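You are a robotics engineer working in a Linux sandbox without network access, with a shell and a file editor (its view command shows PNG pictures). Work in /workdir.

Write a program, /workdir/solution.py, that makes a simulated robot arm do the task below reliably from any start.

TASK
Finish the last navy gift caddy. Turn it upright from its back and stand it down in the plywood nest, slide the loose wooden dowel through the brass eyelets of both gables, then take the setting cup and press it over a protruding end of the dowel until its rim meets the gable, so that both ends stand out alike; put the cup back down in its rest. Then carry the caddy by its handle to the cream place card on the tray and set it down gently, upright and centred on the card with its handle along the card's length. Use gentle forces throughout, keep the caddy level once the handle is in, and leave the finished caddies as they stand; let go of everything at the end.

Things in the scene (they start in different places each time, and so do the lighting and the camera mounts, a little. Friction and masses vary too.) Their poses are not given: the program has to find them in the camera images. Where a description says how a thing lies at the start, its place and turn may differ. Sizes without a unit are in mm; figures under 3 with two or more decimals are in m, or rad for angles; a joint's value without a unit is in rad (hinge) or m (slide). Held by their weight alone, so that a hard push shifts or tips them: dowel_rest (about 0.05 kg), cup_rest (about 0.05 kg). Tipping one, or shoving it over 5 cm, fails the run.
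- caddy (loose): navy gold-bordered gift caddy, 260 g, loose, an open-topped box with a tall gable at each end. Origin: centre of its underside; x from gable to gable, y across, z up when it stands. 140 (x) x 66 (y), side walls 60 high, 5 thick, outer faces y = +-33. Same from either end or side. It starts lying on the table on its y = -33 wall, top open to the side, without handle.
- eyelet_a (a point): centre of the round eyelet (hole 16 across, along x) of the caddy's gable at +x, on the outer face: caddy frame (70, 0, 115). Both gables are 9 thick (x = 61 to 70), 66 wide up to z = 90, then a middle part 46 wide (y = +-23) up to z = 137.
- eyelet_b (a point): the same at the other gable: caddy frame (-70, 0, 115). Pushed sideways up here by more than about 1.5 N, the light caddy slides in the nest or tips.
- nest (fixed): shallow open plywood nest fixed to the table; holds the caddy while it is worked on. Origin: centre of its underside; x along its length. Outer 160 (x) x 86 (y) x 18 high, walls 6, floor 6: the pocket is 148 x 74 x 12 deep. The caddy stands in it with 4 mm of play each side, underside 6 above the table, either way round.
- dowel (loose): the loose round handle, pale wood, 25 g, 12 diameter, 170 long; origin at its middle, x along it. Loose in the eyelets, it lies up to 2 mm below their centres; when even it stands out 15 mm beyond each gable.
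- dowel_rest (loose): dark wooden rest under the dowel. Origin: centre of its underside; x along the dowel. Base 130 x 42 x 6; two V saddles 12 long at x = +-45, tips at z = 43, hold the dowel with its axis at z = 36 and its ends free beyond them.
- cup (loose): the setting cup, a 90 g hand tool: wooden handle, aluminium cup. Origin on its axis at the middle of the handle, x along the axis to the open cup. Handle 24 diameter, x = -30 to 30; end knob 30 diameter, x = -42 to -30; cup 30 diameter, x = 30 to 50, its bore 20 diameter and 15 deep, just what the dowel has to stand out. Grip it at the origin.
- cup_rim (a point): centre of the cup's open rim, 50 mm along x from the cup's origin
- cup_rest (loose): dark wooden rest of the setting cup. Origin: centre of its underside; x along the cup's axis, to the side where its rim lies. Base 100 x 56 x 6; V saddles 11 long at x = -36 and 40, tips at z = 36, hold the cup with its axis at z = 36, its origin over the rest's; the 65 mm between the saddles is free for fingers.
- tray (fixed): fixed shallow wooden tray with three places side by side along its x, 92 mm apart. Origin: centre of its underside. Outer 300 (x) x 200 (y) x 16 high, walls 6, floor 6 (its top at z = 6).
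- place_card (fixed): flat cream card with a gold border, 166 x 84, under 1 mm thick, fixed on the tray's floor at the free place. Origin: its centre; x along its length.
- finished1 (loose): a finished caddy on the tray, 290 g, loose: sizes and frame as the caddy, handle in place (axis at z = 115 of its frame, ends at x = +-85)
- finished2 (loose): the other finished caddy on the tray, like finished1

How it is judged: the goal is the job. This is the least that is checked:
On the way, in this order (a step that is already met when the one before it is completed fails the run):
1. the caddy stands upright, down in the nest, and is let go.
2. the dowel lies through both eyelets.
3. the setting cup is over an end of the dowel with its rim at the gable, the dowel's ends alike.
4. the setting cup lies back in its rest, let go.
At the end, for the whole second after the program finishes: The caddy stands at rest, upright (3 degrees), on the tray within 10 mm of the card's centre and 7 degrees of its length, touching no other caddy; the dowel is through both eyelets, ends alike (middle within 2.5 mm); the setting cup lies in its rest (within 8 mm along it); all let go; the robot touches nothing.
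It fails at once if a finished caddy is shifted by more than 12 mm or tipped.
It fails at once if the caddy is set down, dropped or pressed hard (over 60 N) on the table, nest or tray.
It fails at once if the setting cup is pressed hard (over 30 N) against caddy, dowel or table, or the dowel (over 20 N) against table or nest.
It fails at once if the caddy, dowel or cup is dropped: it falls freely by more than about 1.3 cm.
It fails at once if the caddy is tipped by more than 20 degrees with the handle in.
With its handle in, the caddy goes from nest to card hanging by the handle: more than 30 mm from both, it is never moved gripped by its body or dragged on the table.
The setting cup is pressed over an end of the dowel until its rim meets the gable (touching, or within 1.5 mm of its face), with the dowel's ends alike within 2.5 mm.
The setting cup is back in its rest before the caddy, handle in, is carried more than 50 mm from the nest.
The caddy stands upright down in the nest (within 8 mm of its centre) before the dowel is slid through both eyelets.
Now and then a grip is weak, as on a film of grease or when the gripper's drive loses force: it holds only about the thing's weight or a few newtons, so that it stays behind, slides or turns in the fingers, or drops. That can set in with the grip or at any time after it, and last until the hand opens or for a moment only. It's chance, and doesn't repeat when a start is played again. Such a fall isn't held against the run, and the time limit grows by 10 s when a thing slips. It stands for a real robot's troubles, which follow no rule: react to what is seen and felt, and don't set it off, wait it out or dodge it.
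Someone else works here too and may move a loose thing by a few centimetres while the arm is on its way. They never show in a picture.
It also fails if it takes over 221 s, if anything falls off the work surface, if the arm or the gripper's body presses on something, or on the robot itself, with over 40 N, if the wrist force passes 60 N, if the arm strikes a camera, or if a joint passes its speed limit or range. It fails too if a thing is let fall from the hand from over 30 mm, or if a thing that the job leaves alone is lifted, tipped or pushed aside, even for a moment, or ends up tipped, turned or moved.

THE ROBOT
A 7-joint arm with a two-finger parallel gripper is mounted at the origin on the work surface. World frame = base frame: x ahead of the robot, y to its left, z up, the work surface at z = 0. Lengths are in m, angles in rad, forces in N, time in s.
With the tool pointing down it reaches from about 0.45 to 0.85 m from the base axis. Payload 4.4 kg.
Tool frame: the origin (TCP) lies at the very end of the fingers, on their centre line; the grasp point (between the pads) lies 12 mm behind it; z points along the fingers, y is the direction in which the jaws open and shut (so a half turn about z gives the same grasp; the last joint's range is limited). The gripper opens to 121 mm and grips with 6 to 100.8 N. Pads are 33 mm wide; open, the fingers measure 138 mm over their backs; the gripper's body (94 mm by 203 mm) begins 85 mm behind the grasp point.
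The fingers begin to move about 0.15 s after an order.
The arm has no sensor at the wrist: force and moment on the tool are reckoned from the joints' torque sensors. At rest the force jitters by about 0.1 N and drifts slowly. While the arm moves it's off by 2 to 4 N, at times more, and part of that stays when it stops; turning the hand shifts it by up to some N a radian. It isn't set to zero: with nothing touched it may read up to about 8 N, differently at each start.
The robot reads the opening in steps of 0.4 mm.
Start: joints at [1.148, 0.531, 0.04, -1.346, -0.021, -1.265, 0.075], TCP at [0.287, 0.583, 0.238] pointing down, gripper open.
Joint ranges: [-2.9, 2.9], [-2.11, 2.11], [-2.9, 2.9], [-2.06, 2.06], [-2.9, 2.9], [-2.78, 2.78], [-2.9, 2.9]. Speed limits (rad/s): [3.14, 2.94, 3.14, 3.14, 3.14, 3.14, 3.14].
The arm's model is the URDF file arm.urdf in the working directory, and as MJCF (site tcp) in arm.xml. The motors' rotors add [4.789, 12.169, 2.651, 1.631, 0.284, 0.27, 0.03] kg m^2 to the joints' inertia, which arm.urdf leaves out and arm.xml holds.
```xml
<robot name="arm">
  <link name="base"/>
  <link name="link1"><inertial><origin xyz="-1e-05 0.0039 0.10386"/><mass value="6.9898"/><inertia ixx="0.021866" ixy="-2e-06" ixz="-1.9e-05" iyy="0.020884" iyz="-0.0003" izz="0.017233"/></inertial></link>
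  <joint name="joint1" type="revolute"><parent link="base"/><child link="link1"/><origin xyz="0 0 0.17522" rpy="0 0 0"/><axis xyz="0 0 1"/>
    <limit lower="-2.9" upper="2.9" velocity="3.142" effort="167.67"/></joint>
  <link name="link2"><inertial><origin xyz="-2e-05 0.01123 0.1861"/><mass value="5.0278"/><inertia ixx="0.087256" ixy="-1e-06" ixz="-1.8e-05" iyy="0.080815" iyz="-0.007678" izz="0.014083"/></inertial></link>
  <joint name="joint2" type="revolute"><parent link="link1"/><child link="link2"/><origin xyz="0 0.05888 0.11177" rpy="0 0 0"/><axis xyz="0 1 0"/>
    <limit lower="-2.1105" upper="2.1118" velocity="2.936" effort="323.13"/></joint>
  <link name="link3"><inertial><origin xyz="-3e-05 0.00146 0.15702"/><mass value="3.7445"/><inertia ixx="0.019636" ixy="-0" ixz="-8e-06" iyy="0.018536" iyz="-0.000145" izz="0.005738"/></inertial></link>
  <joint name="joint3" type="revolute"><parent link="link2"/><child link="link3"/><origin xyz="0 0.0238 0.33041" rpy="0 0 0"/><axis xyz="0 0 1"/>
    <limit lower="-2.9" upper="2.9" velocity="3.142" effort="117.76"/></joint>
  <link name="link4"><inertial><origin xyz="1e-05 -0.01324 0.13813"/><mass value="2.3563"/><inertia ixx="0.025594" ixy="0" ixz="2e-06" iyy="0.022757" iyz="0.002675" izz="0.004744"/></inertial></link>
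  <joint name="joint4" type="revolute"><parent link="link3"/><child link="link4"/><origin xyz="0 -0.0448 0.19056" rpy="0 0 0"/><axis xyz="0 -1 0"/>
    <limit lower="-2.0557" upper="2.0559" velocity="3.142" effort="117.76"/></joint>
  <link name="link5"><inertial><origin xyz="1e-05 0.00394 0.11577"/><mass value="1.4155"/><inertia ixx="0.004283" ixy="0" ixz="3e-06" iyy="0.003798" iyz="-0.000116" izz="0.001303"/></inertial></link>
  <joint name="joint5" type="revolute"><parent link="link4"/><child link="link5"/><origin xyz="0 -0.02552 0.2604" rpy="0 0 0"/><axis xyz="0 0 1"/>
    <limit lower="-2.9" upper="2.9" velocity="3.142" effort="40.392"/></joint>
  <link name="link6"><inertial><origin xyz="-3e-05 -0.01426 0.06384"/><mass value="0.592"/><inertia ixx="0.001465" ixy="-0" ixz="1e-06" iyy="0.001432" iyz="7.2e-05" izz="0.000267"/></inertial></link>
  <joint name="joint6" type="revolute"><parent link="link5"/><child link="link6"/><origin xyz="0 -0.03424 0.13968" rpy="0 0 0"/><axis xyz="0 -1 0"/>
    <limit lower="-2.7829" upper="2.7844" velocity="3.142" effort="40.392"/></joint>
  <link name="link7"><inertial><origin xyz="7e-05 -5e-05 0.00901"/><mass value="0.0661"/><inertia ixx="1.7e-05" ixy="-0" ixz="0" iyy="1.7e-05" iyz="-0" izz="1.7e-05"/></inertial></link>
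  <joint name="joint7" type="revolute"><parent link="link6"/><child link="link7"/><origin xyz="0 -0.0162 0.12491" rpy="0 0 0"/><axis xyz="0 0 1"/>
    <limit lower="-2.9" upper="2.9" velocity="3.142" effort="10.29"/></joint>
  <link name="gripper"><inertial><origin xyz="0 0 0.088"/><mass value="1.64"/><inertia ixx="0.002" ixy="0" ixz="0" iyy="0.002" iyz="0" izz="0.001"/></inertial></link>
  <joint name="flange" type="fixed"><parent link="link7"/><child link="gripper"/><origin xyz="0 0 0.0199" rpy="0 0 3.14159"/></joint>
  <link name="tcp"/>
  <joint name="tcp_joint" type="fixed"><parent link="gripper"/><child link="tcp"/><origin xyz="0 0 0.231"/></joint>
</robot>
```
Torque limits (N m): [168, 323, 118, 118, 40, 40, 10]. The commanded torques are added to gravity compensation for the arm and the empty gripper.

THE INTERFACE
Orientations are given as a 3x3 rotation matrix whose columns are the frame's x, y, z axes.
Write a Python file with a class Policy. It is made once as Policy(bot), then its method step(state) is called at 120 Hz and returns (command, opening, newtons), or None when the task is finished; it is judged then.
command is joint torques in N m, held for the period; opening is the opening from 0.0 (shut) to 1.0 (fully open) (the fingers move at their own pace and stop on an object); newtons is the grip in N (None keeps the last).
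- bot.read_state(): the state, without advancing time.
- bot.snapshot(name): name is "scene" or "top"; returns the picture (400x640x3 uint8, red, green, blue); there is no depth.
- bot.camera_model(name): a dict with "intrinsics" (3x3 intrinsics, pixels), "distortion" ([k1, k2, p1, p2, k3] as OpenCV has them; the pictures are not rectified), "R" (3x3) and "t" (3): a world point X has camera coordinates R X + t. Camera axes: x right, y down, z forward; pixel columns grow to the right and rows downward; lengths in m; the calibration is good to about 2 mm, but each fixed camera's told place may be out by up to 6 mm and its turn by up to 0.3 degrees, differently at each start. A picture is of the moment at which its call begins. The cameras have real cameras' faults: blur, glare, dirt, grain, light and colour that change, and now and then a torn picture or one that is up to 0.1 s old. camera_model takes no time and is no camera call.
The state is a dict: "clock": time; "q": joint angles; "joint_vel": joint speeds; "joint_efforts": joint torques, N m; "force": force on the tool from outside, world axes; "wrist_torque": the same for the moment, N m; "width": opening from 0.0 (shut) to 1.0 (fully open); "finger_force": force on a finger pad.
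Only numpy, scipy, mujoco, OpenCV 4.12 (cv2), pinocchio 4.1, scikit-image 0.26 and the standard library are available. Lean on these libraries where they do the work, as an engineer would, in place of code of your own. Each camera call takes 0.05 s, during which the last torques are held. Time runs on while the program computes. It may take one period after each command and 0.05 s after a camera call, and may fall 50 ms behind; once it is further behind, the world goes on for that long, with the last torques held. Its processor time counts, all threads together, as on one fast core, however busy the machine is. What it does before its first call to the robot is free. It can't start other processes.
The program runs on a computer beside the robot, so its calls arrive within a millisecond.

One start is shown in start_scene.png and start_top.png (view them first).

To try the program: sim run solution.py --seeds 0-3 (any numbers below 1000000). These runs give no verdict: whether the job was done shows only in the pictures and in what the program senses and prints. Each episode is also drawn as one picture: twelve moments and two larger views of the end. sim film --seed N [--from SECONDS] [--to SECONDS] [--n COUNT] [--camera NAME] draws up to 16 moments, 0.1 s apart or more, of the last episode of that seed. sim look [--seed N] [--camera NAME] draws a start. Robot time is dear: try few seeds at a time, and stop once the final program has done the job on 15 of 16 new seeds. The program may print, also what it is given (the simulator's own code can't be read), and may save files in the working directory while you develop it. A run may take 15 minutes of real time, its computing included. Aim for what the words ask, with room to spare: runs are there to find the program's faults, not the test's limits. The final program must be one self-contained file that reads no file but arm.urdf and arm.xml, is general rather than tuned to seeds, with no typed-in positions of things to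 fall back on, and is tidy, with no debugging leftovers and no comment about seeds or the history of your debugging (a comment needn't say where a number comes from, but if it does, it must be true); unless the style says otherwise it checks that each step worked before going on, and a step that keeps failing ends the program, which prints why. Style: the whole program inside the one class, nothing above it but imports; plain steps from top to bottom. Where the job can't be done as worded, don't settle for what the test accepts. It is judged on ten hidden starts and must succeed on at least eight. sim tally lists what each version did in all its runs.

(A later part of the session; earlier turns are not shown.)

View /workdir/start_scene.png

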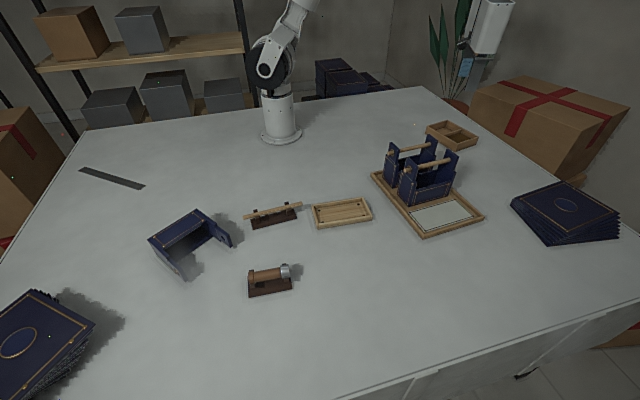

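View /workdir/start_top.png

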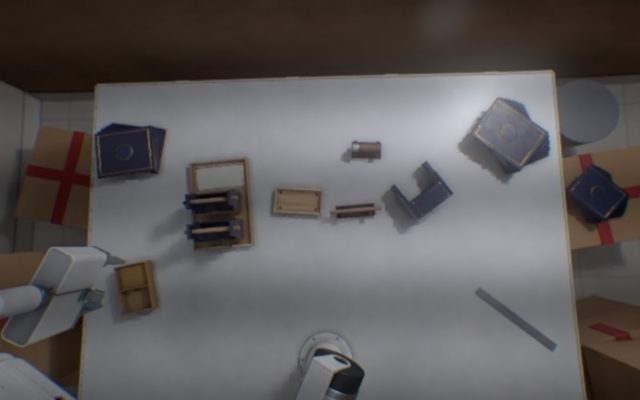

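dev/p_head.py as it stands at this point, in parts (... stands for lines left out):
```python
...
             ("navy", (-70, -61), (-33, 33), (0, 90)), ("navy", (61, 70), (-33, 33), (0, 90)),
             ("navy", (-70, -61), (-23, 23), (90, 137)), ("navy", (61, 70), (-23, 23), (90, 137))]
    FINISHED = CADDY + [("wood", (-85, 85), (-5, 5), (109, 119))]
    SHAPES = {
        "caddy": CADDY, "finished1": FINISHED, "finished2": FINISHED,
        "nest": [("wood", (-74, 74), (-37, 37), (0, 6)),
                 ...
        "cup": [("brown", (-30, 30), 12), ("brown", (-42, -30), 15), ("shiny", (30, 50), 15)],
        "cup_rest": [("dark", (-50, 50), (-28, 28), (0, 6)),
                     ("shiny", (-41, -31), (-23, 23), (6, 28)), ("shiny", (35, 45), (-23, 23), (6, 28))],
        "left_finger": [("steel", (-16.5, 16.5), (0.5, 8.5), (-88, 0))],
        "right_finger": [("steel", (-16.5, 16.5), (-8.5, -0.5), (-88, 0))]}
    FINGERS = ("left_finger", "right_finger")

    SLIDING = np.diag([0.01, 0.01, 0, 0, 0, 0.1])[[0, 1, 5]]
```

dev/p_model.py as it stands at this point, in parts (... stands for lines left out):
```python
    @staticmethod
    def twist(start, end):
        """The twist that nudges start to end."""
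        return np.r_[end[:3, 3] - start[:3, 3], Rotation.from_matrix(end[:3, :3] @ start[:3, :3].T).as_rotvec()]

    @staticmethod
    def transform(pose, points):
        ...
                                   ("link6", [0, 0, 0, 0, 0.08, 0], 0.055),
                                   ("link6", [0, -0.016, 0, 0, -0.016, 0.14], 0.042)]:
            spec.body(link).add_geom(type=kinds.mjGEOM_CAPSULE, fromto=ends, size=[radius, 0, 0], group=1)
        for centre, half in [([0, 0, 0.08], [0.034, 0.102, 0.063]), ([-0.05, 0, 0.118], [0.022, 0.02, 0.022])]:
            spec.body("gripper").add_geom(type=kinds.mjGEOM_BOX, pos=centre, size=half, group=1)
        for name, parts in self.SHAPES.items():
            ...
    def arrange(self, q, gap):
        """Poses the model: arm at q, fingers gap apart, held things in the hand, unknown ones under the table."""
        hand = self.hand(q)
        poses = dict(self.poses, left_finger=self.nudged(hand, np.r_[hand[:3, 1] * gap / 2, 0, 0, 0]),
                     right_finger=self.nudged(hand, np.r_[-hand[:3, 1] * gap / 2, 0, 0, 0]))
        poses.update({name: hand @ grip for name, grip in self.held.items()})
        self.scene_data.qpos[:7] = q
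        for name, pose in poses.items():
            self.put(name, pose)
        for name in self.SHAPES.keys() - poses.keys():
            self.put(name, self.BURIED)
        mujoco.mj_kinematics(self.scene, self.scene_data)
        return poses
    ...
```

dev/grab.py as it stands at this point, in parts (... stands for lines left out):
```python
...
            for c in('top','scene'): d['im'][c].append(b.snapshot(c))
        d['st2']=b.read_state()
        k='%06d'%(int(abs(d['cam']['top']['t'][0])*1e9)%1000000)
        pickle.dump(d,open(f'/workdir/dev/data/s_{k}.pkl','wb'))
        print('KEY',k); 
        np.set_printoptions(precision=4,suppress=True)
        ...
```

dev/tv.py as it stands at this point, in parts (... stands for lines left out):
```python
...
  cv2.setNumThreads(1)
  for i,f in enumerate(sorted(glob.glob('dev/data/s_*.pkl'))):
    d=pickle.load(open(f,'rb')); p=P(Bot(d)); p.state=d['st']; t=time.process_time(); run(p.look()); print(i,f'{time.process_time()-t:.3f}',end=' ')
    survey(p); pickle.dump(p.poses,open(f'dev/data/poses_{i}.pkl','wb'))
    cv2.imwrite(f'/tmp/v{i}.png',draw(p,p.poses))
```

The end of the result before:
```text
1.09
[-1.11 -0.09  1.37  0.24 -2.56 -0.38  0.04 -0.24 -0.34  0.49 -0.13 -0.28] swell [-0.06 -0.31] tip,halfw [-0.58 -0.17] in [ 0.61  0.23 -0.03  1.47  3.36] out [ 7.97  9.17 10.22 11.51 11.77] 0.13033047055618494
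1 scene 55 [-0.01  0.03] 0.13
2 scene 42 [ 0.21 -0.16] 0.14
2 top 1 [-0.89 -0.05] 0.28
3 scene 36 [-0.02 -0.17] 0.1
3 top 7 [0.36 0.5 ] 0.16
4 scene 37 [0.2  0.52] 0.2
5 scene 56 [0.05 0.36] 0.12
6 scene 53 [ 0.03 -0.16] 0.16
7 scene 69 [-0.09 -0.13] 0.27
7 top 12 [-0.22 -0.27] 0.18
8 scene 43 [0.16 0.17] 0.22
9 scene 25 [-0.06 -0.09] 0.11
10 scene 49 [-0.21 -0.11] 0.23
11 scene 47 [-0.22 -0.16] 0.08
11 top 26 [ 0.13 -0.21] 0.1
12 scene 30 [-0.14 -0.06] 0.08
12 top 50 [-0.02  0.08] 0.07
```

```bash
cd /workdir/dev; python - <<'E'
s=open('p_head.py').read()
def rep(a,b):
    global s
    assert s.count(a)==1,a
    s=s.replace(a,b)
rep('''        "left_finger": [("steel", (-16.5, 16.5), (0.5, 8.5), (-88, 0))],
        "right_finger": [("steel", (-16.5, 16.5), (-8.5, -0.5), (-88, 0))]}''','''        "left_finger": FINGER, "right_finger": FINGER}''')
rep('''    SHAPES = {''','''    FINGER = [("steel", (-16.4, 16.4), y, z) for y, z in [((0.4, 8.4), (-15, -0.5)), ((0.2, 9.2), (-30, -15)),
                                                          ((0, 10.1), (-46, -30)), ((1.8, 11.4), (-88, -46))]]
    SHAPES = {''')
rep('''    SLIDING = np.diag([0.01, 0.01, 0, 0, 0, 0.1])[[0, 1, 5]]
''','''    SLIDING = np.diag([0.01, 0.01, 0, 0, 0, 0.1])[[0, 1, 5]]  # how a thing that rests on a level surface may move
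    FLOOR = 0.006  # of nest and tray
    EYELET = 0.115  # above the caddy's underside
    GABLE = 0.070  # outer face, from the caddy's middle
    HOVER = 0.075

    STIFFNESS = np.array([900, 900, 900, 900, 1200, 1200, 1600])
    DAMPING = np.array([50, 50, 50, 50, 60, 60, 70])
    FRICTION = np.array([2.2, 3.0, 1.6, 1.3, 0.35, 0.45, 0.08])
    MOBILITY = np.array([1, 1, 0.3, 1, 1, 1, 3])
    JOINT_LIMITS = np.array([2.8, 2.0, 2.8, 2.03, 2.8, 2.25, 2.83])

    def __init__(self, bot):
        cv2.setNumThreads(1)
        self.bot = bot
        self.arm = mujoco.MjModel.from_xml_path("arm.xml")
        self.arm_data = mujoco.MjData(self.arm)
        self.build_scene()
        self.poses = {}  # where the things are believed to be
        self.held = {}  # the things in the hand, in the tool frame
        self.view = None
        self.read_cameras()
        self.state = bot.read_state()
        self.home = self.state["q"].copy()
        self.target, self.speed, self.acceleration = self.home.copy(), np.zeros(7), np.zeros(7)
        self.integral = np.zeros(7)
        self.force = self.state["force"].copy()
        self.opening, self.newtons, self.gripped_gap = 1.0, 20.0, None
        self.steps = self.job()

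    def step(self, state):
        self.state = state
        self.force += 0.25 * (state["force"] - self.force)
        self.speed, self.acceleration = np.zeros(7), np.zeros(7)
        try:
            next(self.steps)
        except StopIteration:
            return None
        return self.torques(), self.opening, self.newtons
''')
open('p_head.py','w').write(s)
s=open('p_model.py').read()
rep('''        poses = dict(self.poses, left_finger=self.nudged(hand, np.r_[hand[:3, 1] * gap / 2, 0, 0, 0]),
                     right_finger=self.nudged(hand, np.r_[-hand[:3, 1] * gap / 2, 0, 0, 0]))
''','''        jaw = np.eye(4)
        jaw[1, 3] = gap / 2
        poses = dict(self.poses, left_finger=hand @ jaw, right_finger=hand @ np.diag([-1, -1, 1, 1]) @ jaw)
''')
rep('''            self.put(name, self.BURIED)''','''            self.scene_data.joint(name).qpos[:3] = 0, 0, -1''')
rep("[([0, 0, 0.08], [0.034, 0.102, 0.063]), ([-0.05, 0, 0.118], [0.022, 0.02, 0.022])]","[([0, 0, 0.076], [0.033, 0.102, 0.059]), ([0, 0, 0.139], [0.024, 0.07, 0.004]),\n                             ([-0.05, 0, 0.118], [0.022, 0.02, 0.022])]")
open('p_model.py','w').write(s)
E
cat > p_motion.py <<'E'

    # ------------------------------------------------------------------ planning moves

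    def hand(self, q=None):
        """The tool's pose at q, or where it is being held now."""
        self.arm_data.qpos[:] = self.target if q is None else q
        mujoco.mj_kinematics(self.arm, self.arm_data)
        pose = np.eye(4)
        pose[:3, :3], pose[:3, 3] = self.arm_data.site_xmat[0].reshape(3, 3), self.arm_data.site_xpos[0]
        return pose

    def solve(self, pose, q, rounds=6):
        """Joint angles near q that put the tool at the pose, or None."""
        jacobian = np.zeros((6, 7))
        for _ in range(rounds):
            error = self.twist(self.hand(q), pose)
            if abs(error).max() < 2e-6:
                return q
            mujoco.mj_comPos(self.arm, self.arm_data)
            mujoco.mj_jacSite(self.arm, self.arm_data, jacobian[:3], jacobian[3:], 0)
            weighted = jacobian * self.MOBILITY
            change = weighted.T @ np.linalg.solve(weighted @ jacobian.T + 1e-6 * np.eye(6), error)
            q = q + change / max(1, abs(change).max() / 0.3)
        return None

    def posture(self, pose):
        """Elbow-up joint angles for a tool pose, or None."""
        wrist = pose[:3, 3] - 0.376 * pose[:3, 2]
        q = np.array([np.arctan2(wrist[1], wrist[0]), 0.5, 0, -1.35, 0, -1.3, 0])
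        turn = self.hand(q)[:3, :3].T @ pose[:3, :3]
        q[6] = np.arctan2(turn[1, 0] - turn[0, 1], turn[0, 0] + turn[1, 1])
        q = self.solve(pose, q, 30)
        if q is None:
            return None
        q[6] = (q[6] + np.pi) % (2 * np.pi) - np.pi
        return q if self.slack(q) > 0 else None

    def slack(self, path):
        """The least angle left to a joint's limit, or to a stretched elbow or wrist."""
        path = np.atleast_2d(path)
        return min((self.JOINT_LIMITS - abs(path)).min(), (-path[:, [3, 5]] - 0.25).min())

    def trace(self, q, goal, pitch=0.015):
        """Joint angles along the straight line from q to a tool pose, or None if the arm cannot follow it."""
        start = self.hand(q)
        twist = self.twist(start, goal)
        count = 3 + int(max(np.linalg.norm(twist[:3]), 0.2 * np.linalg.norm(twist[3:])) / pitch)
        path = [q]
        for share in np.arange(1, count + 1) / count:
            path.append(self.solve(self.nudged(start, share * twist), path[-1]))
            if path[-1] is None or self.slack(path[-1]) < 0 or abs(path[-1] - path[-2]).max() > 20 * pitch:
                return None
        return np.array(path)

    def clearance(self, path, gap, touching=(), carried=True):
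        """The least distance (up to 15 mm) of robot and held things from the rest; the fingers may be touching some."""
        robot = ~np.isin(self.owner, [*self.SHAPES, "world"])
        fingers, held = np.isin(self.owner, self.FINGERS), np.isin(self.owner, list(self.held))
        excused = np.isin(self.owner, touching)
        self.scene.geom_contype[:] = (robot | fingers | (held & carried))[:-1]
        self.scene.geom_conaffinity[:] = ~(robot | fingers | held)[:-1]
        least = 0.015
        for q in path:
            self.arrange(q, gap)
            mujoco.mj_collision(self.scene, self.scene_data)
            pairs, distances = self.scene_data.contact.geom, self.scene_data.contact.dist
            least = distances[~(fingers[pairs].any(1) & excused[pairs].any(1))].min(initial=least)
        return least

    def choose(self, name, options, gap):
        """Rehearses each (grasp, route, penalty) for a thing; returns the best and the joint angles above its grasp.

        The grasp is the tool's pose in the thing's frame. The route is the thing's poses: its first leg
        lifts it off its support and its last leg puts it in place.
        """
        best = None
        for grasp, route, cost in options:
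            pose = self.poses[name] @ grasp
            above = self.posture(self.raised(pose, self.HOVER))
            if above is None:
                continue
            legs = [[above]]
            for goal in [pose] + [stop @ grasp for stop in route]:
                legs.append(self.trace(legs[-1][-1], goal, 0.04))
                if legs[-1] is None:
                    break
            yield
            if legs[-1] is None:
                continue
            path = np.vstack(legs)
            cost += 0.3 * (abs(above - self.target).max() + abs(np.diff(path, axis=0)).max(1).sum())
            cost += 8 * max(0, 0.25 - self.slack(path))
            if best and cost > best[0]:
                continue
            room = [self.clearance(legs[1], gap, [name])]
            self.held = {name: np.linalg.inv(grasp)}
            room += [self.clearance(leg, 0.015, [self.partner(name)], carried=leg is not legs[2] and leg is not legs[-1])
                     for leg in legs[2:]]
            self.held = {}
            yield
            cost += 300 * sum(max(0, 0.01 - distance) for distance in room)
            if min(room) > 0.0005 and (best is None or cost < best[0]):
                best = cost, grasp, route, above
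        if best is None:
            raise self.Setback(f"there is no clear way to move the {name}")
        self.note("plan", name, round(best[0], 2), best[3].round(2), best[1][:3, 2:].T.round(3).tolist()) #DBG
        return best[1:]

    # ------------------------------------------------------------------ moving

    def torques(self):
        """Computed-torque control with friction feed-forward and an integral term."""
        data = self.arm_data
        data.qpos[:], data.qvel[:] = self.state["q"], 0
        mujoco.mj_forward(self.arm, data)
        gravity = data.qfrc_bias.copy()
        data.qvel[:] = self.speed
        mujoco.mj_forward(self.arm, data)
        spring = self.STIFFNESS * (self.target - self.state["q"])
        wanted = self.acceleration + spring + self.DAMPING * (self.speed - self.state["joint_vel"])
        torques, growth = np.zeros(7), np.zeros(7)
        mujoco.mj_mulM(self.arm, data, torques, wanted)
        mujoco.mj_mulM(self.arm, data, growth, 6 * spring * self.PERIOD)
        self.integral = (self.integral + growth).clip(-6 * self.FRICTION, 6 * self.FRICTION)
        return torques + data.qfrc_bias - gravity + self.integral + self.FRICTION * np.tanh(self.speed / 0.004)

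    def wait(self, seconds):
        end = self.state["clock"] + seconds
        while self.state["clock"] < end:
            yield

    def gap(self):
        return self.state["width"] * self.STROKE

    def follow(self, path, speed, newtons):
        """Follows joint angles smoothly, the tool at up to a speed; stops and returns False on meeting a force."""
        start, end = self.hand(path[0]), self.hand(path[-1])
        distance, angle = np.linalg.norm(self.twist(start, end).reshape(2, 3), axis=1)
        sweep = (abs(np.diff(path, axis=0)) / [1.3, 1.3, 1.3, 1.3, 1.8, 1.8, 2.0]).max() * (len(path) - 1)
        duration = max(1.875 * distance / speed, 1.875 * sweep, np.sqrt(4 * distance), np.sqrt(1.5 * sweep), 0.3)
        spline = CubicSpline(np.linspace(0, 1, len(path)), path)
        braking = self.PERIOD / np.clip(max(distance / duration, sweep / duration), 0.02, 0.3)
        resting, met, slipped = self.force.copy(), False, False
        share, pace = 0.0, 1.0
        while share < 1 and pace > 0:
            met |= np.linalg.norm(self.force - resting) > newtons + 10 * angle
            slipped |= self.gripped_gap is not None and abs(self.gap() - self.gripped_gap) > 0.0015
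            next_pace = max(0, pace - braking) if met or slipped else pace
            along = share ** 3 * (10 - 15 * share + 6 * share ** 2)
            rate = 30 * (share * (1 - share)) ** 2 / duration
            gain = (60 * share * (1 - share) * (1 - 2 * share) * (pace / duration) ** 2
                    + rate * (next_pace - pace) / self.PERIOD)
            self.target, self.speed = spline(along), spline(along, 1) * rate * pace
            self.acceleration = spline(along, 2) * (rate * pace) ** 2 + spline(along, 1) * gain
            share, pace = share + pace * self.PERIOD / duration, next_pace
            yield
        if slipped:
            raise self.Setback(f"the {next(iter(self.held))} slipped in the fingers")
        return not met

    def feel(self, goal, speed, newtons):
        """Moves the tool straight towards a pose; returns whether it got there without meeting the force."""
        path = self.trace(self.target, goal)
        if path is None:
            raise self.Setback("a move is out of the arm's reach")
        yield
        return (yield from self.follow(path, speed, newtons))

    def move(self, goal, speed=0.3):
        """Moves the tool straight to a pose."""
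        if not (yield from self.feel(goal, speed, 10)):
            raise self.Setback("the hand met something on its way")

    def carry(self, name, pose, speed=0.3):
        """Moves a held thing straight to a pose."""
        yield from self.move(pose @ np.linalg.inv(self.held[name]), speed)

    def travel(self, goal):
        """Moves the empty hand to joint angles, directly or over what is in the way."""
        for height in (0, 0.16, 0.22, 0.3):
            stops = [self.solve(self.raised(self.hand(q), max(0, height - self.hand(q)[2, 3])), q, 20)
                     for q in (self.target, goal)]
            if any(q is None or self.slack(q) < 0 for q in stops):
                continue
            if self.clearance(np.linspace(*stops, 30)[1:-1], max(self.gap(), self.opening * self.STROKE)) > 0.012:
                break
            yield
        else:
            raise self.Setback("there is no clear way for the arm")
        for stop in (*stops, goal):
            yield
            if abs(stop - self.target).max() > 1e-3:
                if not (yield from self.follow(np.linspace(self.target, stop, 4), 0.7, 15)):
                    raise self.Setback("the hand met something on its way")

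    def work_fingers(self, gap, newtons):
        """Orders a gap between the fingers and waits until they have stopped."""
        self.opening, self.newtons, self.gripped_gap = gap / self.STROKE, newtons, None
        yield from self.wait(0.25)
        for _ in range(20):
            before = self.gap()
            yield from self.wait(0.1)
            if abs(self.gap() - before) < 0.0002:
                break

    def release(self, gap):
        """Lets go, leaving the held things where they are."""
        self.poses.update({name: self.hand() @ grip for name, grip in self.held.items()})
        self.held = {}
        yield from self.work_fingers(gap, 10)
E
python - <<'E'
s=open('/workdir/dev/p_model.py').read()
s=s.replace('''        return np.r_[end[:3, 3] - start[:3, 3], Rotation.from_matrix(end[:3, :3] @ start[:3, :3].T).as_rotvec()]
''','''        twist, quaternion = np.zeros(6), np.zeros(4)
        twist[:3] = end[:3, 3] - start[:3, 3]
        mujoco.mju_mat2Quat(quaternion, (end[:3, :3] @ start[:3, :3].T).ravel())
        mujoco.mju_quat2Vel(twist[3:], quaternion, 1)
        return twist

    @staticmethod
    def raised(pose, height):
        result = pose.copy()
        result[2, 3] += height
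        return result

    @staticmethod
    def heading(pose):
        return np.arctan2(pose[1, 0], pose[0, 0])
''')
open('/workdir/dev/p_model.py','w').write(s)
E
cat > p_job.py <<'E'

    # ------------------------------------------------------------------ the job

    def job(self):
        for title, action in [("find the things", self.survey),
                              ("calibrate the cameras", self.calibrate),
                              ("stand the caddy in the nest", self.stand_caddy),
                              ("slide the dowel through the eyelets", self.thread_dowel),
                              ("set the dowel with the cup", self.set_dowel),
                              ("put the cup back", self.return_cup),
                              ("carry the caddy to the card", self.deliver)]:
            for attempt in range(4):
                try:
                    if attempt:
                        yield from self.recover()
                    yield from action()
                    break
                except self.Setback as setback:
                    print(f"{self.state['clock']:.1f} s: trying to {title}: {setback}")
            else:
                print(f"Stopped: could not {title}.")
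                return
            self.note("DONE", title) #DBG
        print(f"{self.state['clock']:.1f} s: the caddy is finished and stands on the card.")

    def recover(self):
        self.gripped_gap = None
        if self.held:
            yield from self.wait(0.5)
            yield from self.look()
            raise SystemExit
        yield from self.move(self.raised(self.hand(), 0.05))

    def partner(self, name):
        return {"dowel": "caddy", "cup": "dowel", "caddy": "dowel"}[name]

    def survey(self):
        places = [self.frame(x=x, z=self.FLOOR, yaw=np.pi / 2) for x in (-0.092, 0, 0.092)]
        trays = [dict(zip(("tray", "card", "finished1", "finished2"), [np.eye(4)] + places[i:] + places[:i]))
                 for i in (0, 1)]
        yield from self.look()
        for layouts in (trays, [{"nest": np.eye(4)}], self.layouts("cup")[:1], self.layouts("dowel")[:1],
                        self.layouts("caddy")[:1]):
            if not (yield from self.find(layouts, calibrate=True)):
                raise self.Setback(f"the {next(iter(layouts[0]))} is not to be seen")
        self.overview = self.view

    def layouts(self, name):
        """The ways in which a loose thing may rest, the one it starts in first."""
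        if name == "caddy":
            return [{name: self.frame(y=0.05, z=0.033, roll=np.pi / 2)}, {name: np.eye(4)},
                    {name: self.frame(x=-0.05, z=0.07, pitch=np.pi / 2)}]
        return [{f"{name}_rest": np.eye(4), name: self.frame(z=0.036)},
                {name: self.frame(z=0.015 if name == "cup" else 0.006)}]

    def calibrate(self):
        """Shows both cameras the fingers, whose place is known, and measures the things again."""
        x, y, _ = self.poses["nest"][:3, 3]
        shown = 0
        for ahead, yaw, roll in [(0.11, 0, 0), (0.11, 0, 0.8), (0.06, np.pi / 2, 0.8)]:
            q = self.posture(self.frame(x + ahead, y - 0.02, 0.11, roll=roll) @ self.frame(roll=np.pi, yaw=yaw))
            if q is not None:
                yield from self.travel(q)
                yield from self.look()
                share = yield from self.fit(self.FINGERS, [], calibrate=True)
                self.note("fingers", share) #DBG
                shown += share > 0.5
        if not shown:
            raise self.Setback("the fingers are not to be seen")
        self.view = self.overview
        for names in (["tray", "card"], ["finished1"], ["finished2"], ["nest"], ["caddy"],
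                      ["dowel_rest", "dowel"], ["cup_rest", "cup"]):
            yield from self.fit(names, self.SLIDING)

    def locate(self, name):
        """Looks for a loose thing around where it was."""
        yield from self.look()
        if not (yield from self.find(self.layouts(name)[:1], near=self.transform(self.poses[name], [0, 0, 0.05 * (name == "caddy")]))):
            raise self.Setback(f"the {name} is not where it was")
        if name != "caddy":
            before = self.poses[name] #DBG
            yield from self.fit([name], [self.along(self.poses[name], 0.004)])
            self.note("axial", name, self.offset(before, self.poses[name]) * 1e3) #DBG

    def along(self, pose, length, axis=0):
        return np.r_[length * pose[:3, axis], 0, 0, 0]

    def offset(self, origin, pose):
        """Where a pose's origin lies in another frame."""
        return (np.linalg.inv(origin) @ pose)[:3, 3]

    def pick(self, name, options, gap, width, newtons):
        """Reaches for a thing, looks again from close by, and grips it; returns the route planned for it."""
        for _ in range(4):
            grasp, route, above = yield from self.choose(name, options(), gap)
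            self.opening = gap / self.STROKE
            yield from self.travel(above)
            aim = self.poses[name] @ grasp
            yield from self.locate(name)
            grasp, route, _ = min(options(), key=lambda option: self.apart(self.poses[name] @ option[0], aim)
                                  + 0.01 * self.apart(option[1][-1] @ option[0], route[-1] @ grasp)
                                  + 0.01 * self.apart(option[1][-3] @ option[0], route[-3] @ grasp))
            self.note("apart", self.apart(self.poses[name] @ grasp, aim)) #DBG
            if self.apart(self.poses[name] @ grasp, aim) < 0.008:
                break
        else:
            raise self.Setback(f"the {name} does not keep still")
        yield from self.move(self.poses[name] @ grasp, 0.15)
        yield from self.work_fingers(0, newtons)
        self.note("gap", self.gap() * 1e3, self.state["finger_force"]) #DBG
        if abs(self.gap() - width) > 0.002:
            yield from self.work_fingers(gap, 10)
            raise self.Setback(f"the fingers missed the {name}")
        self.held, self.gripped_gap = {name: np.linalg.inv(grasp)}, self.gap()
        return route

    def apart(self, first, second):
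        """How far two poses differ, a turn counting by the way it makes at 0.1 m."""
        return np.linalg.norm(self.twist(first, second) * [1, 1, 1, 0.1, 0.1, 0.1])

    def inspect(self, name):
        """Checks that a thing still sits in the fingers as it was gripped."""
        yield from self.look()
        hand, grip = self.hand(self.view["q"]), dict(self.held)
        lever = (hand @ grip[name])[:3, 3] - hand[:3, 3]
        freedom = [self.along(hand, 0.003, 0), self.along(hand, 0.003, 2), 0.05 * np.r_[np.cross(hand[:3, 1], lever), hand[:3, 1]]]
        share = yield from self.fit(list(grip), freedom)
        self.note("inspect", name, share, self.twist(np.eye(4), np.linalg.inv(grip[name]) @ self.held[name]) * 1e3) #DBG
        moved = self.apart(grip[name], self.held[name])
        self.held = grip
        if share < 0.5 or moved > 0.005:
            raise self.Setback(f"the {name} has moved in the fingers")

    def set_down(self, name, pose, gap):
        """Lowers a held thing until it is felt to rest, about at the pose, and lets go."""
        yield from self.carry(name, self.raised(pose, 0.004), 0.06)
        goal = pose @ np.linalg.inv(self.held[name])
        yield from self.feel(self.raised(goal, -0.003), 0.01, 5)
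        self.note("set down", name, (self.hand(self.state["q"])[2, 3] - goal[2, 3]) * 1e3) #DBG
        yield from self.release(gap)
        self.poses[name] = pose

    def step_back(self, pose):
        """Takes the hand to where it hides a place from neither camera, and looks."""
        away = np.arctan2(pose[1, 3], pose[0, 3]) - 0.5
        turn = self.hand()[:3, 0]
        q = self.posture(self.frame(yaw=away) @ self.frame(x=0.55, z=0.2, roll=np.pi))
        q[6] = self.target[6].clip(-1.5, 1.5)
        yield from self.travel(q)
        yield from self.look()

    # The caddy is pinched by a gable. The tool leans one way while it lies and the other way once it stands.

    def caddy_options(self):
        caddy, nest = self.poses["caddy"], self.poses["nest"]
        for side, lean, flip, turn in itertools.product((-1, 1), np.radians([-50, -40, -30, 0, 30, 40, 50]),
                                                        (0, np.pi), (0, np.pi)):
            grasp = (self.frame(x=side * (self.GABLE - 0.0045), z=0.088, roll=lean)
                     @ self.frame(z=-0.012, roll=np.pi, yaw=np.pi / 2 + flip))
            start = caddy @ grasp
            if start[2, 2] > -0.45:
                continue
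            seat = nest @ self.frame(z=self.FLOOR, yaw=turn)
            end = self.raised(seat @ grasp, 0.062)
            upright = end.copy()
            upright[:2, 3] = start[:2, 3]
            jaws = [np.arctan2(pose[1, 1], pose[0, 1]) for pose in (start, end)]
            swing = (jaws[1] - jaws[0] + np.pi) % (2 * np.pi) - np.pi
            halfway = self.frame(*upright[:3, 3], roll=np.pi, yaw=jaws[0] + swing / 2 + np.pi / 2)
            route = [pose @ np.linalg.inv(grasp) for pose in (self.raised(start, 0.03), halfway, upright, end)]
            yield grasp, route + [seat], 2 * (start[2, 2] ** 2 - 1) ** 2

    def stand_caddy(self):
        *route, seat = yield from self.pick("caddy", self.caddy_options, 0.04, 0.009, 45)
        for pose in route:
            yield from self.carry("caddy", pose)
            yield from self.inspect("caddy")
        yield from self.set_down("caddy", seat, 0.035)
        yield from self.move(self.raised(self.hand(), self.HOVER))
        yield from self.step_back(seat)
        share = yield from self.fit(["caddy"], self.SLIDING)
        self.note("standing", share, self.twist(np.eye(4), np.linalg.inv(seat) @ self.poses["caddy"]) * 1e3) #DBG
        if share < 0.6 or self.apart(seat, self.poses["caddy"]) > 0.007:
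            raise self.Setback("the caddy does not stand in the nest")
        self.poses["caddy"] = seat

    def rolled(self, pose, lean):
        """A rod's pose turned about its axis so that its z leans towards the robot's base."""
        return pose @ self.frame(roll=lean * np.sign(pose[:3, 1] @ pose[:3, 3]))

    def dowel_options(self):
        dowel, caddy = self.poses["dowel"], self.poses["caddy"]
        for end, side, flip, lean, height in itertools.product((0, np.pi), (0, np.pi), (0, np.pi), (0, -0.25), (0.075, 0.17)):
            turned = np.linalg.inv(dowel) @ self.rolled(dowel @ self.frame(yaw=end), lean)
            grasp = turned @ self.frame(x=-0.0795, z=-min(0.012, dowel[2, 3] - 0.002), roll=np.pi, yaw=flip)
            line = caddy @ self.frame(z=self.EYELET, yaw=side)
            stops = [self.rolled(line @ self.frame(x=x), lean) @ np.linalg.inv(turned) for x in (-0.167, -0.009)]
            yield grasp, [self.raised(dowel, 0.025), self.raised(dowel, height - dowel[2, 3]), *stops], abs(lean) + 5 * height

    def thread_dowel(self):
        *route, through = yield from self.pick("dowel", self.dowel_options, 0.04, 0.012, 30)
        for pose in route:
            yield from self.carry("dowel", pose)
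            yield from self.inspect("dowel")
        start, standing = route[-1], self.poses["caddy"]
        stroke = self.twist(start, through)
        for depth in (0.019, 0.150):
            yield from self.carry("dowel", self.nudged(start, stroke * (depth - 0.011) / 0.158), 0.1)
            yield from self.carry("dowel", self.nudged(start, stroke * depth / 0.158), 0.02)
            yield from self.look()
            share = yield from self.fit(["caddy"], self.SLIDING)
            self.note("threading", share, self.twist(np.eye(4), np.linalg.inv(standing) @ self.poses["caddy"]) * 1e3) #DBG
            moved = self.apart(standing, self.poses["caddy"])
            self.poses["caddy"] = standing
            if share < 0.5 or moved > 0.004:
                raise self.Setback("the dowel missed an eyelet")
        yield from self.carry("dowel", self.raised(through, -0.001), 0.02)
        yield from self.release(0.035)
        yield from self.move(self.raised(self.hand(), 0.05))
        yield from self.step_back(standing)
        yield from self.measure_handle()

    def measure_handle(self):
        """How far the dowel's middle lies from the caddy's, along the caddy's x."""
        before = self.poses["caddy"]
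        along = self.offset(before, self.poses["dowel"])[0]
        self.poses["dowel"] = before @ self.frame(x=along, z=self.EYELET - 0.002)
        share = yield from self.fit(["caddy", "dowel"], self.SLIDING)
        share2 = yield from self.fit(["dowel"], [self.along(self.poses["caddy"], 0.005)])
        self.note("handle", share, share2, self.twist(np.eye(4), np.linalg.inv(before) @ self.poses["caddy"]) * 1e3, along * 1e3, self.offset(self.poses["caddy"], self.poses["dowel"]) * 1e3) #DBG
        if min(share, share2) < 0.5:
            raise self.Setback("the dowel does not lie in the eyelets")
        return self.offset(self.poses["caddy"], self.poses["dowel"])[0]

    def cup_options(self):
        cup, caddy = self.poses["cup"], self.poses["caddy"]
        side = 0 if self.offset(caddy, self.poses["dowel"])[0] < 0 else np.pi
        line = caddy @ self.frame(z=self.EYELET - 0.001, yaw=side)
        for flip, first, second, height in itertools.product((0, np.pi), (0.35, 0), (0.3, 0.15, 0), (0.09, 0.17)):
            turned = np.linalg.inv(cup) @ self.rolled(cup, first)
            grasp = turned @ self.frame(z=-min(0.012, cup[2, 3] - 0.002), roll=np.pi, yaw=flip)
            stops = [self.rolled(line @ self.frame(x=-self.GABLE - 0.05 - x), second) @ np.linalg.inv(turned) for x in (0.04, 0)]
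            yield grasp, [self.raised(cup, 0.025), self.raised(cup, height - cup[2, 3]), *stops], 5 * height - 3 * (first + second)

    def set_dowel(self):
        *route, seated = yield from self.pick("cup", self.cup_options, 0.05, 0.024, 30)
        for pose in route:
            yield from self.carry("cup", pose)
            yield from self.inspect("cup")
        yield from self.carry("cup", seated @ self.frame(x=-0.012), 0.05)
        yield from self.carry("cup", seated @ self.frame(x=0.0015), 0.012)
        yield from self.look()
        yield from self.carry("cup", route[-1], 0.06)
        self.poses["dowel"] = self.poses["caddy"] @ self.frame(z=self.EYELET - 0.002)
        yield from self.carry("cup", route[-2])
        yield from self.look()
        if abs((yield from self.measure_handle())) > 0.0025:
            raise self.Setback("the dowel's ends are not alike")

    def return_cup(self):
        rest = self.poses["cup_rest"] @ self.frame(z=0.036)
        yield from self.inspect("cup")
        yield from self.carry("cup", self.raised(rest, 0.001), 0.08)
        yield from self.release(0.05)
        yield from self.move(self.raised(self.hand(), self.HOVER))
        yield from self.locate("cup")

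    def handle_options(self):
        caddy, card = self.poses["caddy"], self.poses["card"]
        if caddy[:3, 0] @ card[:3, 0] < 0:
            card = card @ self.frame(yaw=np.pi)
        gate = card @ self.frame(x=0.2 * np.sign(self.offset(card, caddy)[0]))
        for flip, lean, height in itertools.product((0, np.pi), (0, -0.25), (0.03, 0.065, 0.16)):
            grasp = np.linalg.inv(caddy) @ self.rolled(caddy @ self.frame(z=self.EYELET - 0.002), lean) @ self.frame(z=-0.018, roll=np.pi, yaw=flip)
            route = [self.raised(pose, height - pose[2, 3]) for pose in (caddy, gate, card)]
            yield grasp, route + [card], abs(lean) + 20 * height

    def deliver(self):
        grasp, route, above = yield from self.choose("caddy", self.handle_options(), 0.035)
        self.opening = 0.035 / self.STROKE
        yield from self.travel(above)
        yield from self.look()
        yield from self.measure_handle()
        yield from self.move(self.poses["caddy"] @ grasp, 0.15)
        yield from self.work_fingers(0, 40)
        self.note("gap", self.gap() * 1e3, self.state["finger_force"]) #DBG
        self.held = {"caddy": np.linalg.inv(self.raised(grasp, 0.004)), "dowel": np.linalg.inv(self.hand()) @ self.poses["dowel"]}
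        self.gripped_gap = self.gap()
        for pose in route[:-1]:
            yield from self.carry("caddy", pose, 0.15)
            yield from self.inspect("caddy")
        yield from self.carry("caddy", self.raised(route[-1], 0.003), 0.05)
        yield from self.carry("caddy", self.raised(route[-1], -0.003), 0.012)
        yield from self.release(0.035)
        self.poses["caddy"] = route[-1]
        yield from self.move(self.raised(self.hand(), self.HOVER))
        yield from self.step_back(route[-1])
        yield from self.measure_handle()
E
cat > logger.py <<'E'


import pickle, time
_Base = Policy
class Policy(_Base):
    def __init__(s, bot):
        s.L=[]; s.V=[]; s.N=[]; s.shots={}
        _Base.__init__(s, bot)
        s.key='%06d'%(int(abs(bot.camera_model('top')['t'][0])*1e9)%1000000); s.told={c:bot.camera_model(c) for c in s.CAMERAS}
        s.fn=f'/workdir/dev/data/run_{s.key}.pkl'; s.f=open(s.fn,'wb'); pickle.dump(('told',s.told),s.f)
        np.set_printoptions(precision=2,suppress=True,linewidth=200); print('KEY',s.key)
    def note(s,*a):
        t=f"{s.state['clock']:.1f} "+' '.join(f'{x:.3f}' if isinstance(x,float) else str(x) for x in a).replace('np.float64','')
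        pickle.dump(('note',t),s.f)
        if a[0] in('DONE',): print(t)
    def develop(s,c,shots):
        s.shots[c]=shots
        if c=='top': pickle.dump(('view',dict(t=s.state['clock'],q=s.view['q'],gap=s.view['gap'],im=dict(s.shots),poses=dict(s.poses),held=dict(s.held),cams=dict(s.camera_poses))),s.f)
        return _Base.develop(s,c,shots)
    def step(s,st):
        try: r=_Base.step(s,st)
        except SystemExit: r=None
        s.L.append(np.r_[st['clock'],st['q'],s.target,st['force'],st['wrist_torque'],st['width'],st['finger_force'],s.opening])
        if len(s.L)>=30 or r is None: pickle.dump(('log',np.array(s.L)),s.f); s.L=[]; s.f.flush()
        return r
E
cat > build.py <<'E'
import os; os.chdir('/workdir/dev')
src=''.join(open(f'p_{n}.py').read() for n in('head','job','motion','vision','model'))
open('dbg.py','w').write(src+open('logger.py').read())
open('core.py','w').write(src)
open('../solution.py','w').write(''.join(l for l in src.splitlines(True) if '#DBG' not in l))
E
python build.py
cat > tp.py <<'E'
import pickle,glob,sys,time,numpy as np,os
sys.path.insert(0,'/workdir/dev'); os.chdir('/workdir')
from core import Policy
np.set_printoptions(precision=2,suppress=True,linewidth=200)
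d=pickle.load(open('dev/data/s_524385.pkl','rb'))
class Bot:
    def camera_model(s,c): return d['cam'][c]
    def read_state(s): return d['st']
def run(g):
    try:
        while 1: next(g)
    except StopIteration as e: return e.value
Policy.note=lambda s,*a:print('  ',*a,end='')
for i in range(16):
    p=Policy(Bot()); p.poses=pickle.load(open(f'dev/data/poses_{i}.pkl','rb'))
    print(i,*[f"{n}{np.r_[p.poses[n][:2,3]*1e3,np.degrees(p.heading(p.poses[n]))].round()}" for n in('caddy','nest','dowel','cup','card')])
    for n,o,g in(('caddy',p.caddy_options,.04),('dowel',p.dowel_options,.04),('cup',p.cup_options,.05),('caddy',p.handle_options,.035)):
        t=time.process_time()
        try:
            grasp,route,q=run(p.choose(n,o(),g)); print(f' {time.process_time()-t:.2f}s',route[1][2,3].round(3))
            if n!='cup': p.poses[n]=route[-1]
        except p.Setback as e: print(e)
E
OMP_NUM_THREADS=1 python tp.py
```

```text
0 caddy[ 451. -399.  122.] nest[496. 117.  82.] dowel[468. -84.  83.] cup[ 668. -184.  100.] card[471. 416. -89.]
   plan caddy 2.7 [-0.17  0.86 -0.05 -1.42 -0.43 -1.42  2.56] [[0.0, -0.766, -0.643], [0.066, -0.009, 0.08]] 0.16s 0.104
   plan dowel 1.34 [-0.23  0.56 -0.02 -1.74 -0.02 -1.09  1.47] [[0.0, 0.247, -0.969], [-0.079, 0.003, -0.012]] 0.17s 0.075
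   plan cup 2.44 [-0.32  0.58  0.03 -1.7   0.26 -0.57  0.89] [[-0.0, -0.343, -0.939], [-0.0, -0.004, -0.011]] 0.12s 0.09
   plan caddy 4.9 [ 0.24  0.49  0.01 -1.6   0.09 -1.28 -1.22] [[0.0, -0.247, -0.969], [-0.0, -0.004, 0.096]] 0.15s 0.16
1 caddy[ 495. -385.  159.] nest[546.  86.  82.] dowel[ 452. -105.  -90.] cup[ 673. -110.   97.] card[461. 394. -89.]
   plan caddy 2.97 [ 0.06  0.99 -0.14 -1.5  -0.9  -1.28  2.46] [[0.0, -0.5, -0.866], [-0.066, -0.006, 0.078]] 0.14s 0.081
   plan dowel 1.44 [-0.25  0.56 -0.02 -1.75 -0.06 -1.07  1.34] [[-0.0, -0.247, -0.969], [0.079, -0.003, -0.012]] 0.23s 0.075
   plan cup 1.53 [-0.11  0.71  0.01 -1.41 -0.01 -1.02  1.36] [[0.0, 0.0, -1.0], [0.0, 0.0, -0.012]] 0.16s 0.09
   plan caddy 4.08 [ 0.24  0.42 -0.02 -1.71  0.01 -1.01 -1.22] [[0.0, 0.0, -1.0], [0.0, 0.0, 0.095]] 0.12s 0.16
2 caddy[ 488. -310.  108.] nest[525.  38.  87.] dowel[424. -92. -89.] cup[ 678. -106.   91.] card[417. 334.  93.]
   plan caddy 4.11 [-0.12  1.11  0.01 -0.97 -0.35 -1.87  2.74] [[0.0, -0.643, -0.766], [0.066, -0.008, 0.079]] 0.14s 0.091
   plan dowel 4.0 [-0.23  0.51 -0.03 -1.84 -0.06 -1.03  1.34] [[-0.0, -0.247, -0.969], [0.079, -0.003, -0.012]] 0.16s 0.17
   plan cup 1.67 [-0.11  0.71  0.01 -1.4  -0.01 -1.03  1.46] [[0.0, 0.0, -1.0], [-0.0, 0.0, -0.012]] 0.16s 0.09
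   plan caddy 4.74 [ 0.16  0.38 -0.02 -1.77  0.01 -0.99 -1.38] [[0.0, 0.0, -1.0], [0.0, -0.0, 0.095]] 0.12s 0.16
3 caddy[ 509. -384.  178.] nest[607. 103.  88.] dowel[ 475. -132.  -89.] cup[ 644. -121.   80.] card[606. 382. -88.]
   plan caddy 3.59 [ 0.12  0.79 -0.2  -1.85 -1.06 -0.87  2.45] [[0.0, -0.643, -0.766], [-0.066, -0.008, 0.079]] 0.09s 0.091
   plan dowel 1.29 [-0.28  0.6  -0.02 -1.67 -0.07 -1.11  1.3 ] [[-0.0, -0.247, -0.969], [0.08, -0.003, -0.012]] 0.21s 0.075
   plan cup 0.81 [-0.13  0.66  0.   -1.5  -0.   -0.98  1.61] [[0.0, 0.0, -1.0], [-0.0, -0.0, -0.012]] 0.08s 0.09
   plan caddy 3.98 [ 0.23  0.52 -0.   -1.53  0.   -1.09 -1.31] [[0.0, 0.0, -1.0], [0.0, 0.0, 0.095]] 0.12s 0.16
4 caddy[ 450. -359.  144.] nest[643.  12.  86.] dowel[435. -89. -79.] cup[ 655. -197.  101.] card[364. 329.  91.]
   plan caddy 4.33 [ 0.07  0.8  -0.1  -1.76 -0.65 -1.24  2.61] [[0.0, -0.643, -0.766], [0.066, -0.008, 0.079]] 0.16s 0.091
   plan dowel 3.37 [-0.18  0.54 -0.03 -1.79 -0.09 -1.04  1.23] [[-0.0, -0.247, -0.969], [0.079, -0.003, -0.012]] 0.17s 0.075
there is no clear way to move the cup
   plan caddy 5.31 [ 0.04  0.74  0.03 -1.17  0.01 -1.49 -1.44] [[-0.0, -0.247, -0.969], [0.0, -0.004, 0.096]] 0.10s 0.16
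5 caddy[ 444. -332.  133.] nest[621.  45.  81.] dowel[479.   7. -88.] cup[ 691. -135.   83.] card[597. 344. -86.]
   plan caddy 2.93 [-0.1   1.01 -0.06 -1.24 -0.6  -1.53  2.47] [[0.0, -0.643, -0.766], [-0.066, -0.008, 0.079]] 0.14s 0.091
   plan dowel 4.84 [-0.04  0.56 -0.01 -1.74 -0.02 -1.09  1.48] [[-0.0, -0.247, -0.969], [0.08, -0.003, -0.012]] 0.29s 0.17
there is no clear way to move the cup
   plan caddy 3.98 [ 0.14  0.54 -0.   -1.51  0.   -1.09 -1.28] [[0.0, 0.0, -1.0], [0.0, -0.0, 0.095]] 0.13s 0.16
6 caddy[ 505. -298.  159.] nest[540.  79.  87.] dowel[428. -71.  86.] cup[ 671. -169.   93.] card[398. 403.  87.]
   plan caddy 4.01 [ 0.17  0.67 -0.12 -1.9  -0.66 -1.02  2.49] [[0.0, -0.766, -0.643], [0.066, -0.009, 0.08]] 0.09s 0.104
   plan dowel 2.6 [-0.21  0.51 -0.03 -1.85 -0.03 -1.04  1.42] [[-0.0, 0.247, -0.969], [-0.079, 0.003, -0.012]] 0.08s 0.075
   plan cup 1.49 [-0.2   0.72  0.01 -1.38 -0.01 -1.04  1.33] [[0.0, 0.0, -1.0], [0.0, 0.0, -0.012]] 0.10s 0.09
   plan caddy 4.85 [ 0.23  0.41 -0.02 -1.72  0.01 -1.01 -1.31] [[0.0, 0.0, -1.0], [0.0, 0.0, 0.095]] 0.08s 0.16
7 caddy[ 507. -335.  130.] nest[584.  86.  78.] dowel[504. -93.  95.] cup[ 640. -127.  100.] card[411. 358.  95.]
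   plan caddy 2.96 [-0.11  1.27 -0.04 -0.77 -0.69 -1.87  2.38] [[0.0, -0.5, -0.866], [-0.066, -0.006, 0.078]] 0.15s 0.081
   plan dowel 1.24 [-0.2   0.63 -0.01 -1.61 -0.07 -1.14  1.31] [[0.0, 0.247, -0.969], [-0.079, 0.003, -0.012]] 0.21s 0.075
   plan cup 1.06 [-0.14  0.66  0.   -1.5  -0.   -0.98  1.26] [[0.0, 0.0, -1.0], [0.0, -0.0, -0.012]] 0.14s 0.09
   plan caddy 4.47 [ 0.22  0.48 -0.01 -1.6   0.   -1.06 -1.16] [[0.0, 0.0, -1.0], [0.0, 0.0, 0.095]] 0.13s 0.16
8 caddy[ 476. -383.  109.] nest[582. 111.  95.] dowel[457. -93.  79.] cup[668. -77.  84.] card[376. 355.  89.]
   plan caddy 3.55 [-0.21  1.11 -0.   -0.96 -0.41 -1.84  2.66] [[0.0, -0.643, -0.766], [0.066, -0.008, 0.079]] 0.16s 0.091
   plan dowel 1.7 [-0.26  0.54 -0.02 -1.78 -0.01 -1.07  1.49] [[-0.0, 0.247, -0.969], [-0.079, 0.003, -0.012]] 0.13s 0.075
   plan cup 1.02 [-0.06  0.69  0.01 -1.44 -0.01 -1.01  1.63] [[0.0, 0.0, -1.0], [-0.0, 0.0, -0.012]] 0.14s 0.09
   plan caddy 5.08 [ 0.22  0.64  0.02 -1.34  0.02 -1.4  -1.43] [[0.0, -0.247, -0.969], [-0.0, -0.004, 0.096]] 0.10s 0.16
9 caddy[ 512. -407.  122.] nest[565.  85.  97.] dowel[477.   2. -84.] cup[ 692. -187.   79.] card[414. 407.  88.]
   plan caddy 2.62 [-0.15  1.07 -0.03 -1.08 -0.51 -1.7   2.54] [[0.0, -0.643, -0.766], [0.066, -0.008, 0.079]] 0.14s 0.091
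   plan dowel 4.74 [ 0.23  0.54 -0.01 -1.76  0.04 -1.08 -1.47] [[0.0, -0.247, -0.969], [-0.08, -0.003, -0.012]] 0.25s 0.17
   plan cup 1.1 [-0.22  0.76  0.02 -1.29 -0.02 -1.08  1.57] [[0.0, 0.0, -1.0], [0.0, 0.0, -0.012]] 0.17s 0.09
   plan caddy 4.57 [ 0.22  0.45 -0.01 -1.66  0.01 -1.03 -1.49] [[0.0, 0.0, -1.0], [0.0, 0.0, 0.095]] 0.11s 0.16
10 caddy[ 492. -358.  121.] nest[593.  24.  80.] dowel[462. -64. -92.] cup[ 659. -162.   87.] card[401. 323.  94.]
   plan caddy 3.07 [-0.2   1.36 -0.02 -0.56 -0.69 -2.01  2.36] [[0.0, -0.5, -0.866], [-0.066, -0.006, 0.078]] 0.11s 0.081
   plan dowel 3.87 [-0.18  0.55 -0.02 -1.76 -0.04 -1.08  1.42] [[-0.0, -0.247, -0.969], [0.08, -0.003, -0.012]] 0.12s 0.075
   plan cup 1.03 [-0.19  0.7   0.01 -1.42 -0.01 -1.02  1.44] [[0.0, 0.0, -1.0], [0.0, 0.0, -0.012]] 0.10s 0.09
   plan caddy 5.03 [ 0.06  0.64  0.02 -1.34  0.05 -1.4  -1.33] [[0.0, -0.247, -0.969], [0.0, -0.004, 0.096]] 0.07s 0.16
11 caddy[ 502. -325.  133.] nest[550.  27.  97.] dowel[445. -26.  90.] cup[ 665. -157.   94.] card[638. 297. -90.]
   plan caddy 2.69 [-0.01  0.84 -0.05 -1.46 -0.45 -1.38  2.56] [[0.0, -0.766, -0.643], [0.066, -0.009, 0.08]] 0.11s 0.104
there is no clear way to move the dowel
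   plan cup 1.02 [-0.18  0.71  0.01 -1.41 -0.01 -1.03  1.33] [[0.0, 0.0, -1.0], [0.0, 0.0, -0.012]] 0.13s 0.09
   plan caddy 1.39 [ 0.13  0.42 -0.02 -1.71  0.01 -1.01  1.55] [[-0.0, -0.0, -1.0], [0.0, 0.0, 0.095]] 0.04s 0.03
12 caddy[ 520. -383.  157.] nest[619.  84.  99.] dowel[ 469. -105.   82.] cup[ 657. -118.   84.] card[573. 322. -86.]
   plan caddy 2.98 [ 0.04  1.04 -0.12 -1.37 -0.87 -1.35  2.41] [[0.0, -0.5, -0.866], [-0.066, -0.006, 0.078]] 0.10s 0.081
   plan dowel 1.37 [-0.27  0.57 -0.02 -1.73 -0.03 -1.09  1.45] [[-0.0, 0.247, -0.969], [-0.079, 0.003, -0.012]] 0.11s 0.075
   plan cup 0.62 [-0.12  0.68  0.01 -1.46 -0.01 -1.    1.56] [[0.0, 0.0, -1.0], [0.0, 0.0, -0.012]] 0.08s 0.09
   plan caddy 4.05 [ 0.2   0.54 -0.   -1.51  0.   -1.1   1.6 ] [[-0.0, -0.0, -1.0], [0.0, 0.0, 0.095]] 0.07s 0.16
13 caddy[ 458. -323.  128.] nest[577.  68.  80.] dowel[421. -91.  82.] cup[ 663. -132.   96.] card[626. 348. -87.]
   plan caddy 2.85 [-0.03  0.81 -0.05 -1.53 -0.42 -1.37  2.61] [[0.0, -0.766, -0.643], [0.066, -0.009, 0.08]] 0.10s 0.104
   plan dowel 2.38 [-0.26  0.5  -0.03 -1.86 -0.03 -1.03  1.44] [[0.0, 0.247, -0.969], [-0.079, 0.003, -0.012]] 0.07s 0.075
   plan cup 1.03 [-0.15  0.7   0.01 -1.43 -0.01 -1.01  1.33] [[0.0, 0.0, -1.0], [-0.0, 0.0, -0.012]] 0.08s 0.09
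   plan caddy 3.99 [ 0.19  0.47 -0.01 -1.63  0.01 -1.05 -1.21] [[0.0, 0.0, -1.0], [0.0, 0.0, 0.095]] 0.08s 0.16
14 caddy[ 475. -354.  171.] nest[575.  73.  93.] dowel[460.  -3. -86.] cup[ 678. -208.  105.] card[478. 397. -94.]
   plan caddy 3.54 [ 0.06  0.72 -0.15 -1.81 -0.81 -0.88  2.28] [[0.0, -0.766, -0.643], [-0.066, -0.009, 0.08]] 0.05s 0.104
there is no clear way to move the dowel
   plan cup 0.83 [-0.38  0.61  0.04 -1.63  0.3  -0.64  0.74] [[-0.0, -0.343, -0.939], [-0.0, -0.004, -0.011]] 0.10s 0.09
   plan caddy 1.58 [ 0.17  0.62  0.02 -1.38  0.02 -1.39 -1.46] [[0.0, -0.247, -0.969], [0.0, -0.004, 0.096]] 0.05s 0.03
15 caddy[ 517. -342.  115.] nest[542.  54.  82.] dowel[436. -67.  94.] cup[ 666. -135.   79.] card[554. 301. -90.]
there is no clear way to move the caddy
there is no clear way to move the dowel
there is no clear way to move the cup
there is no clear way to move the caddy
```

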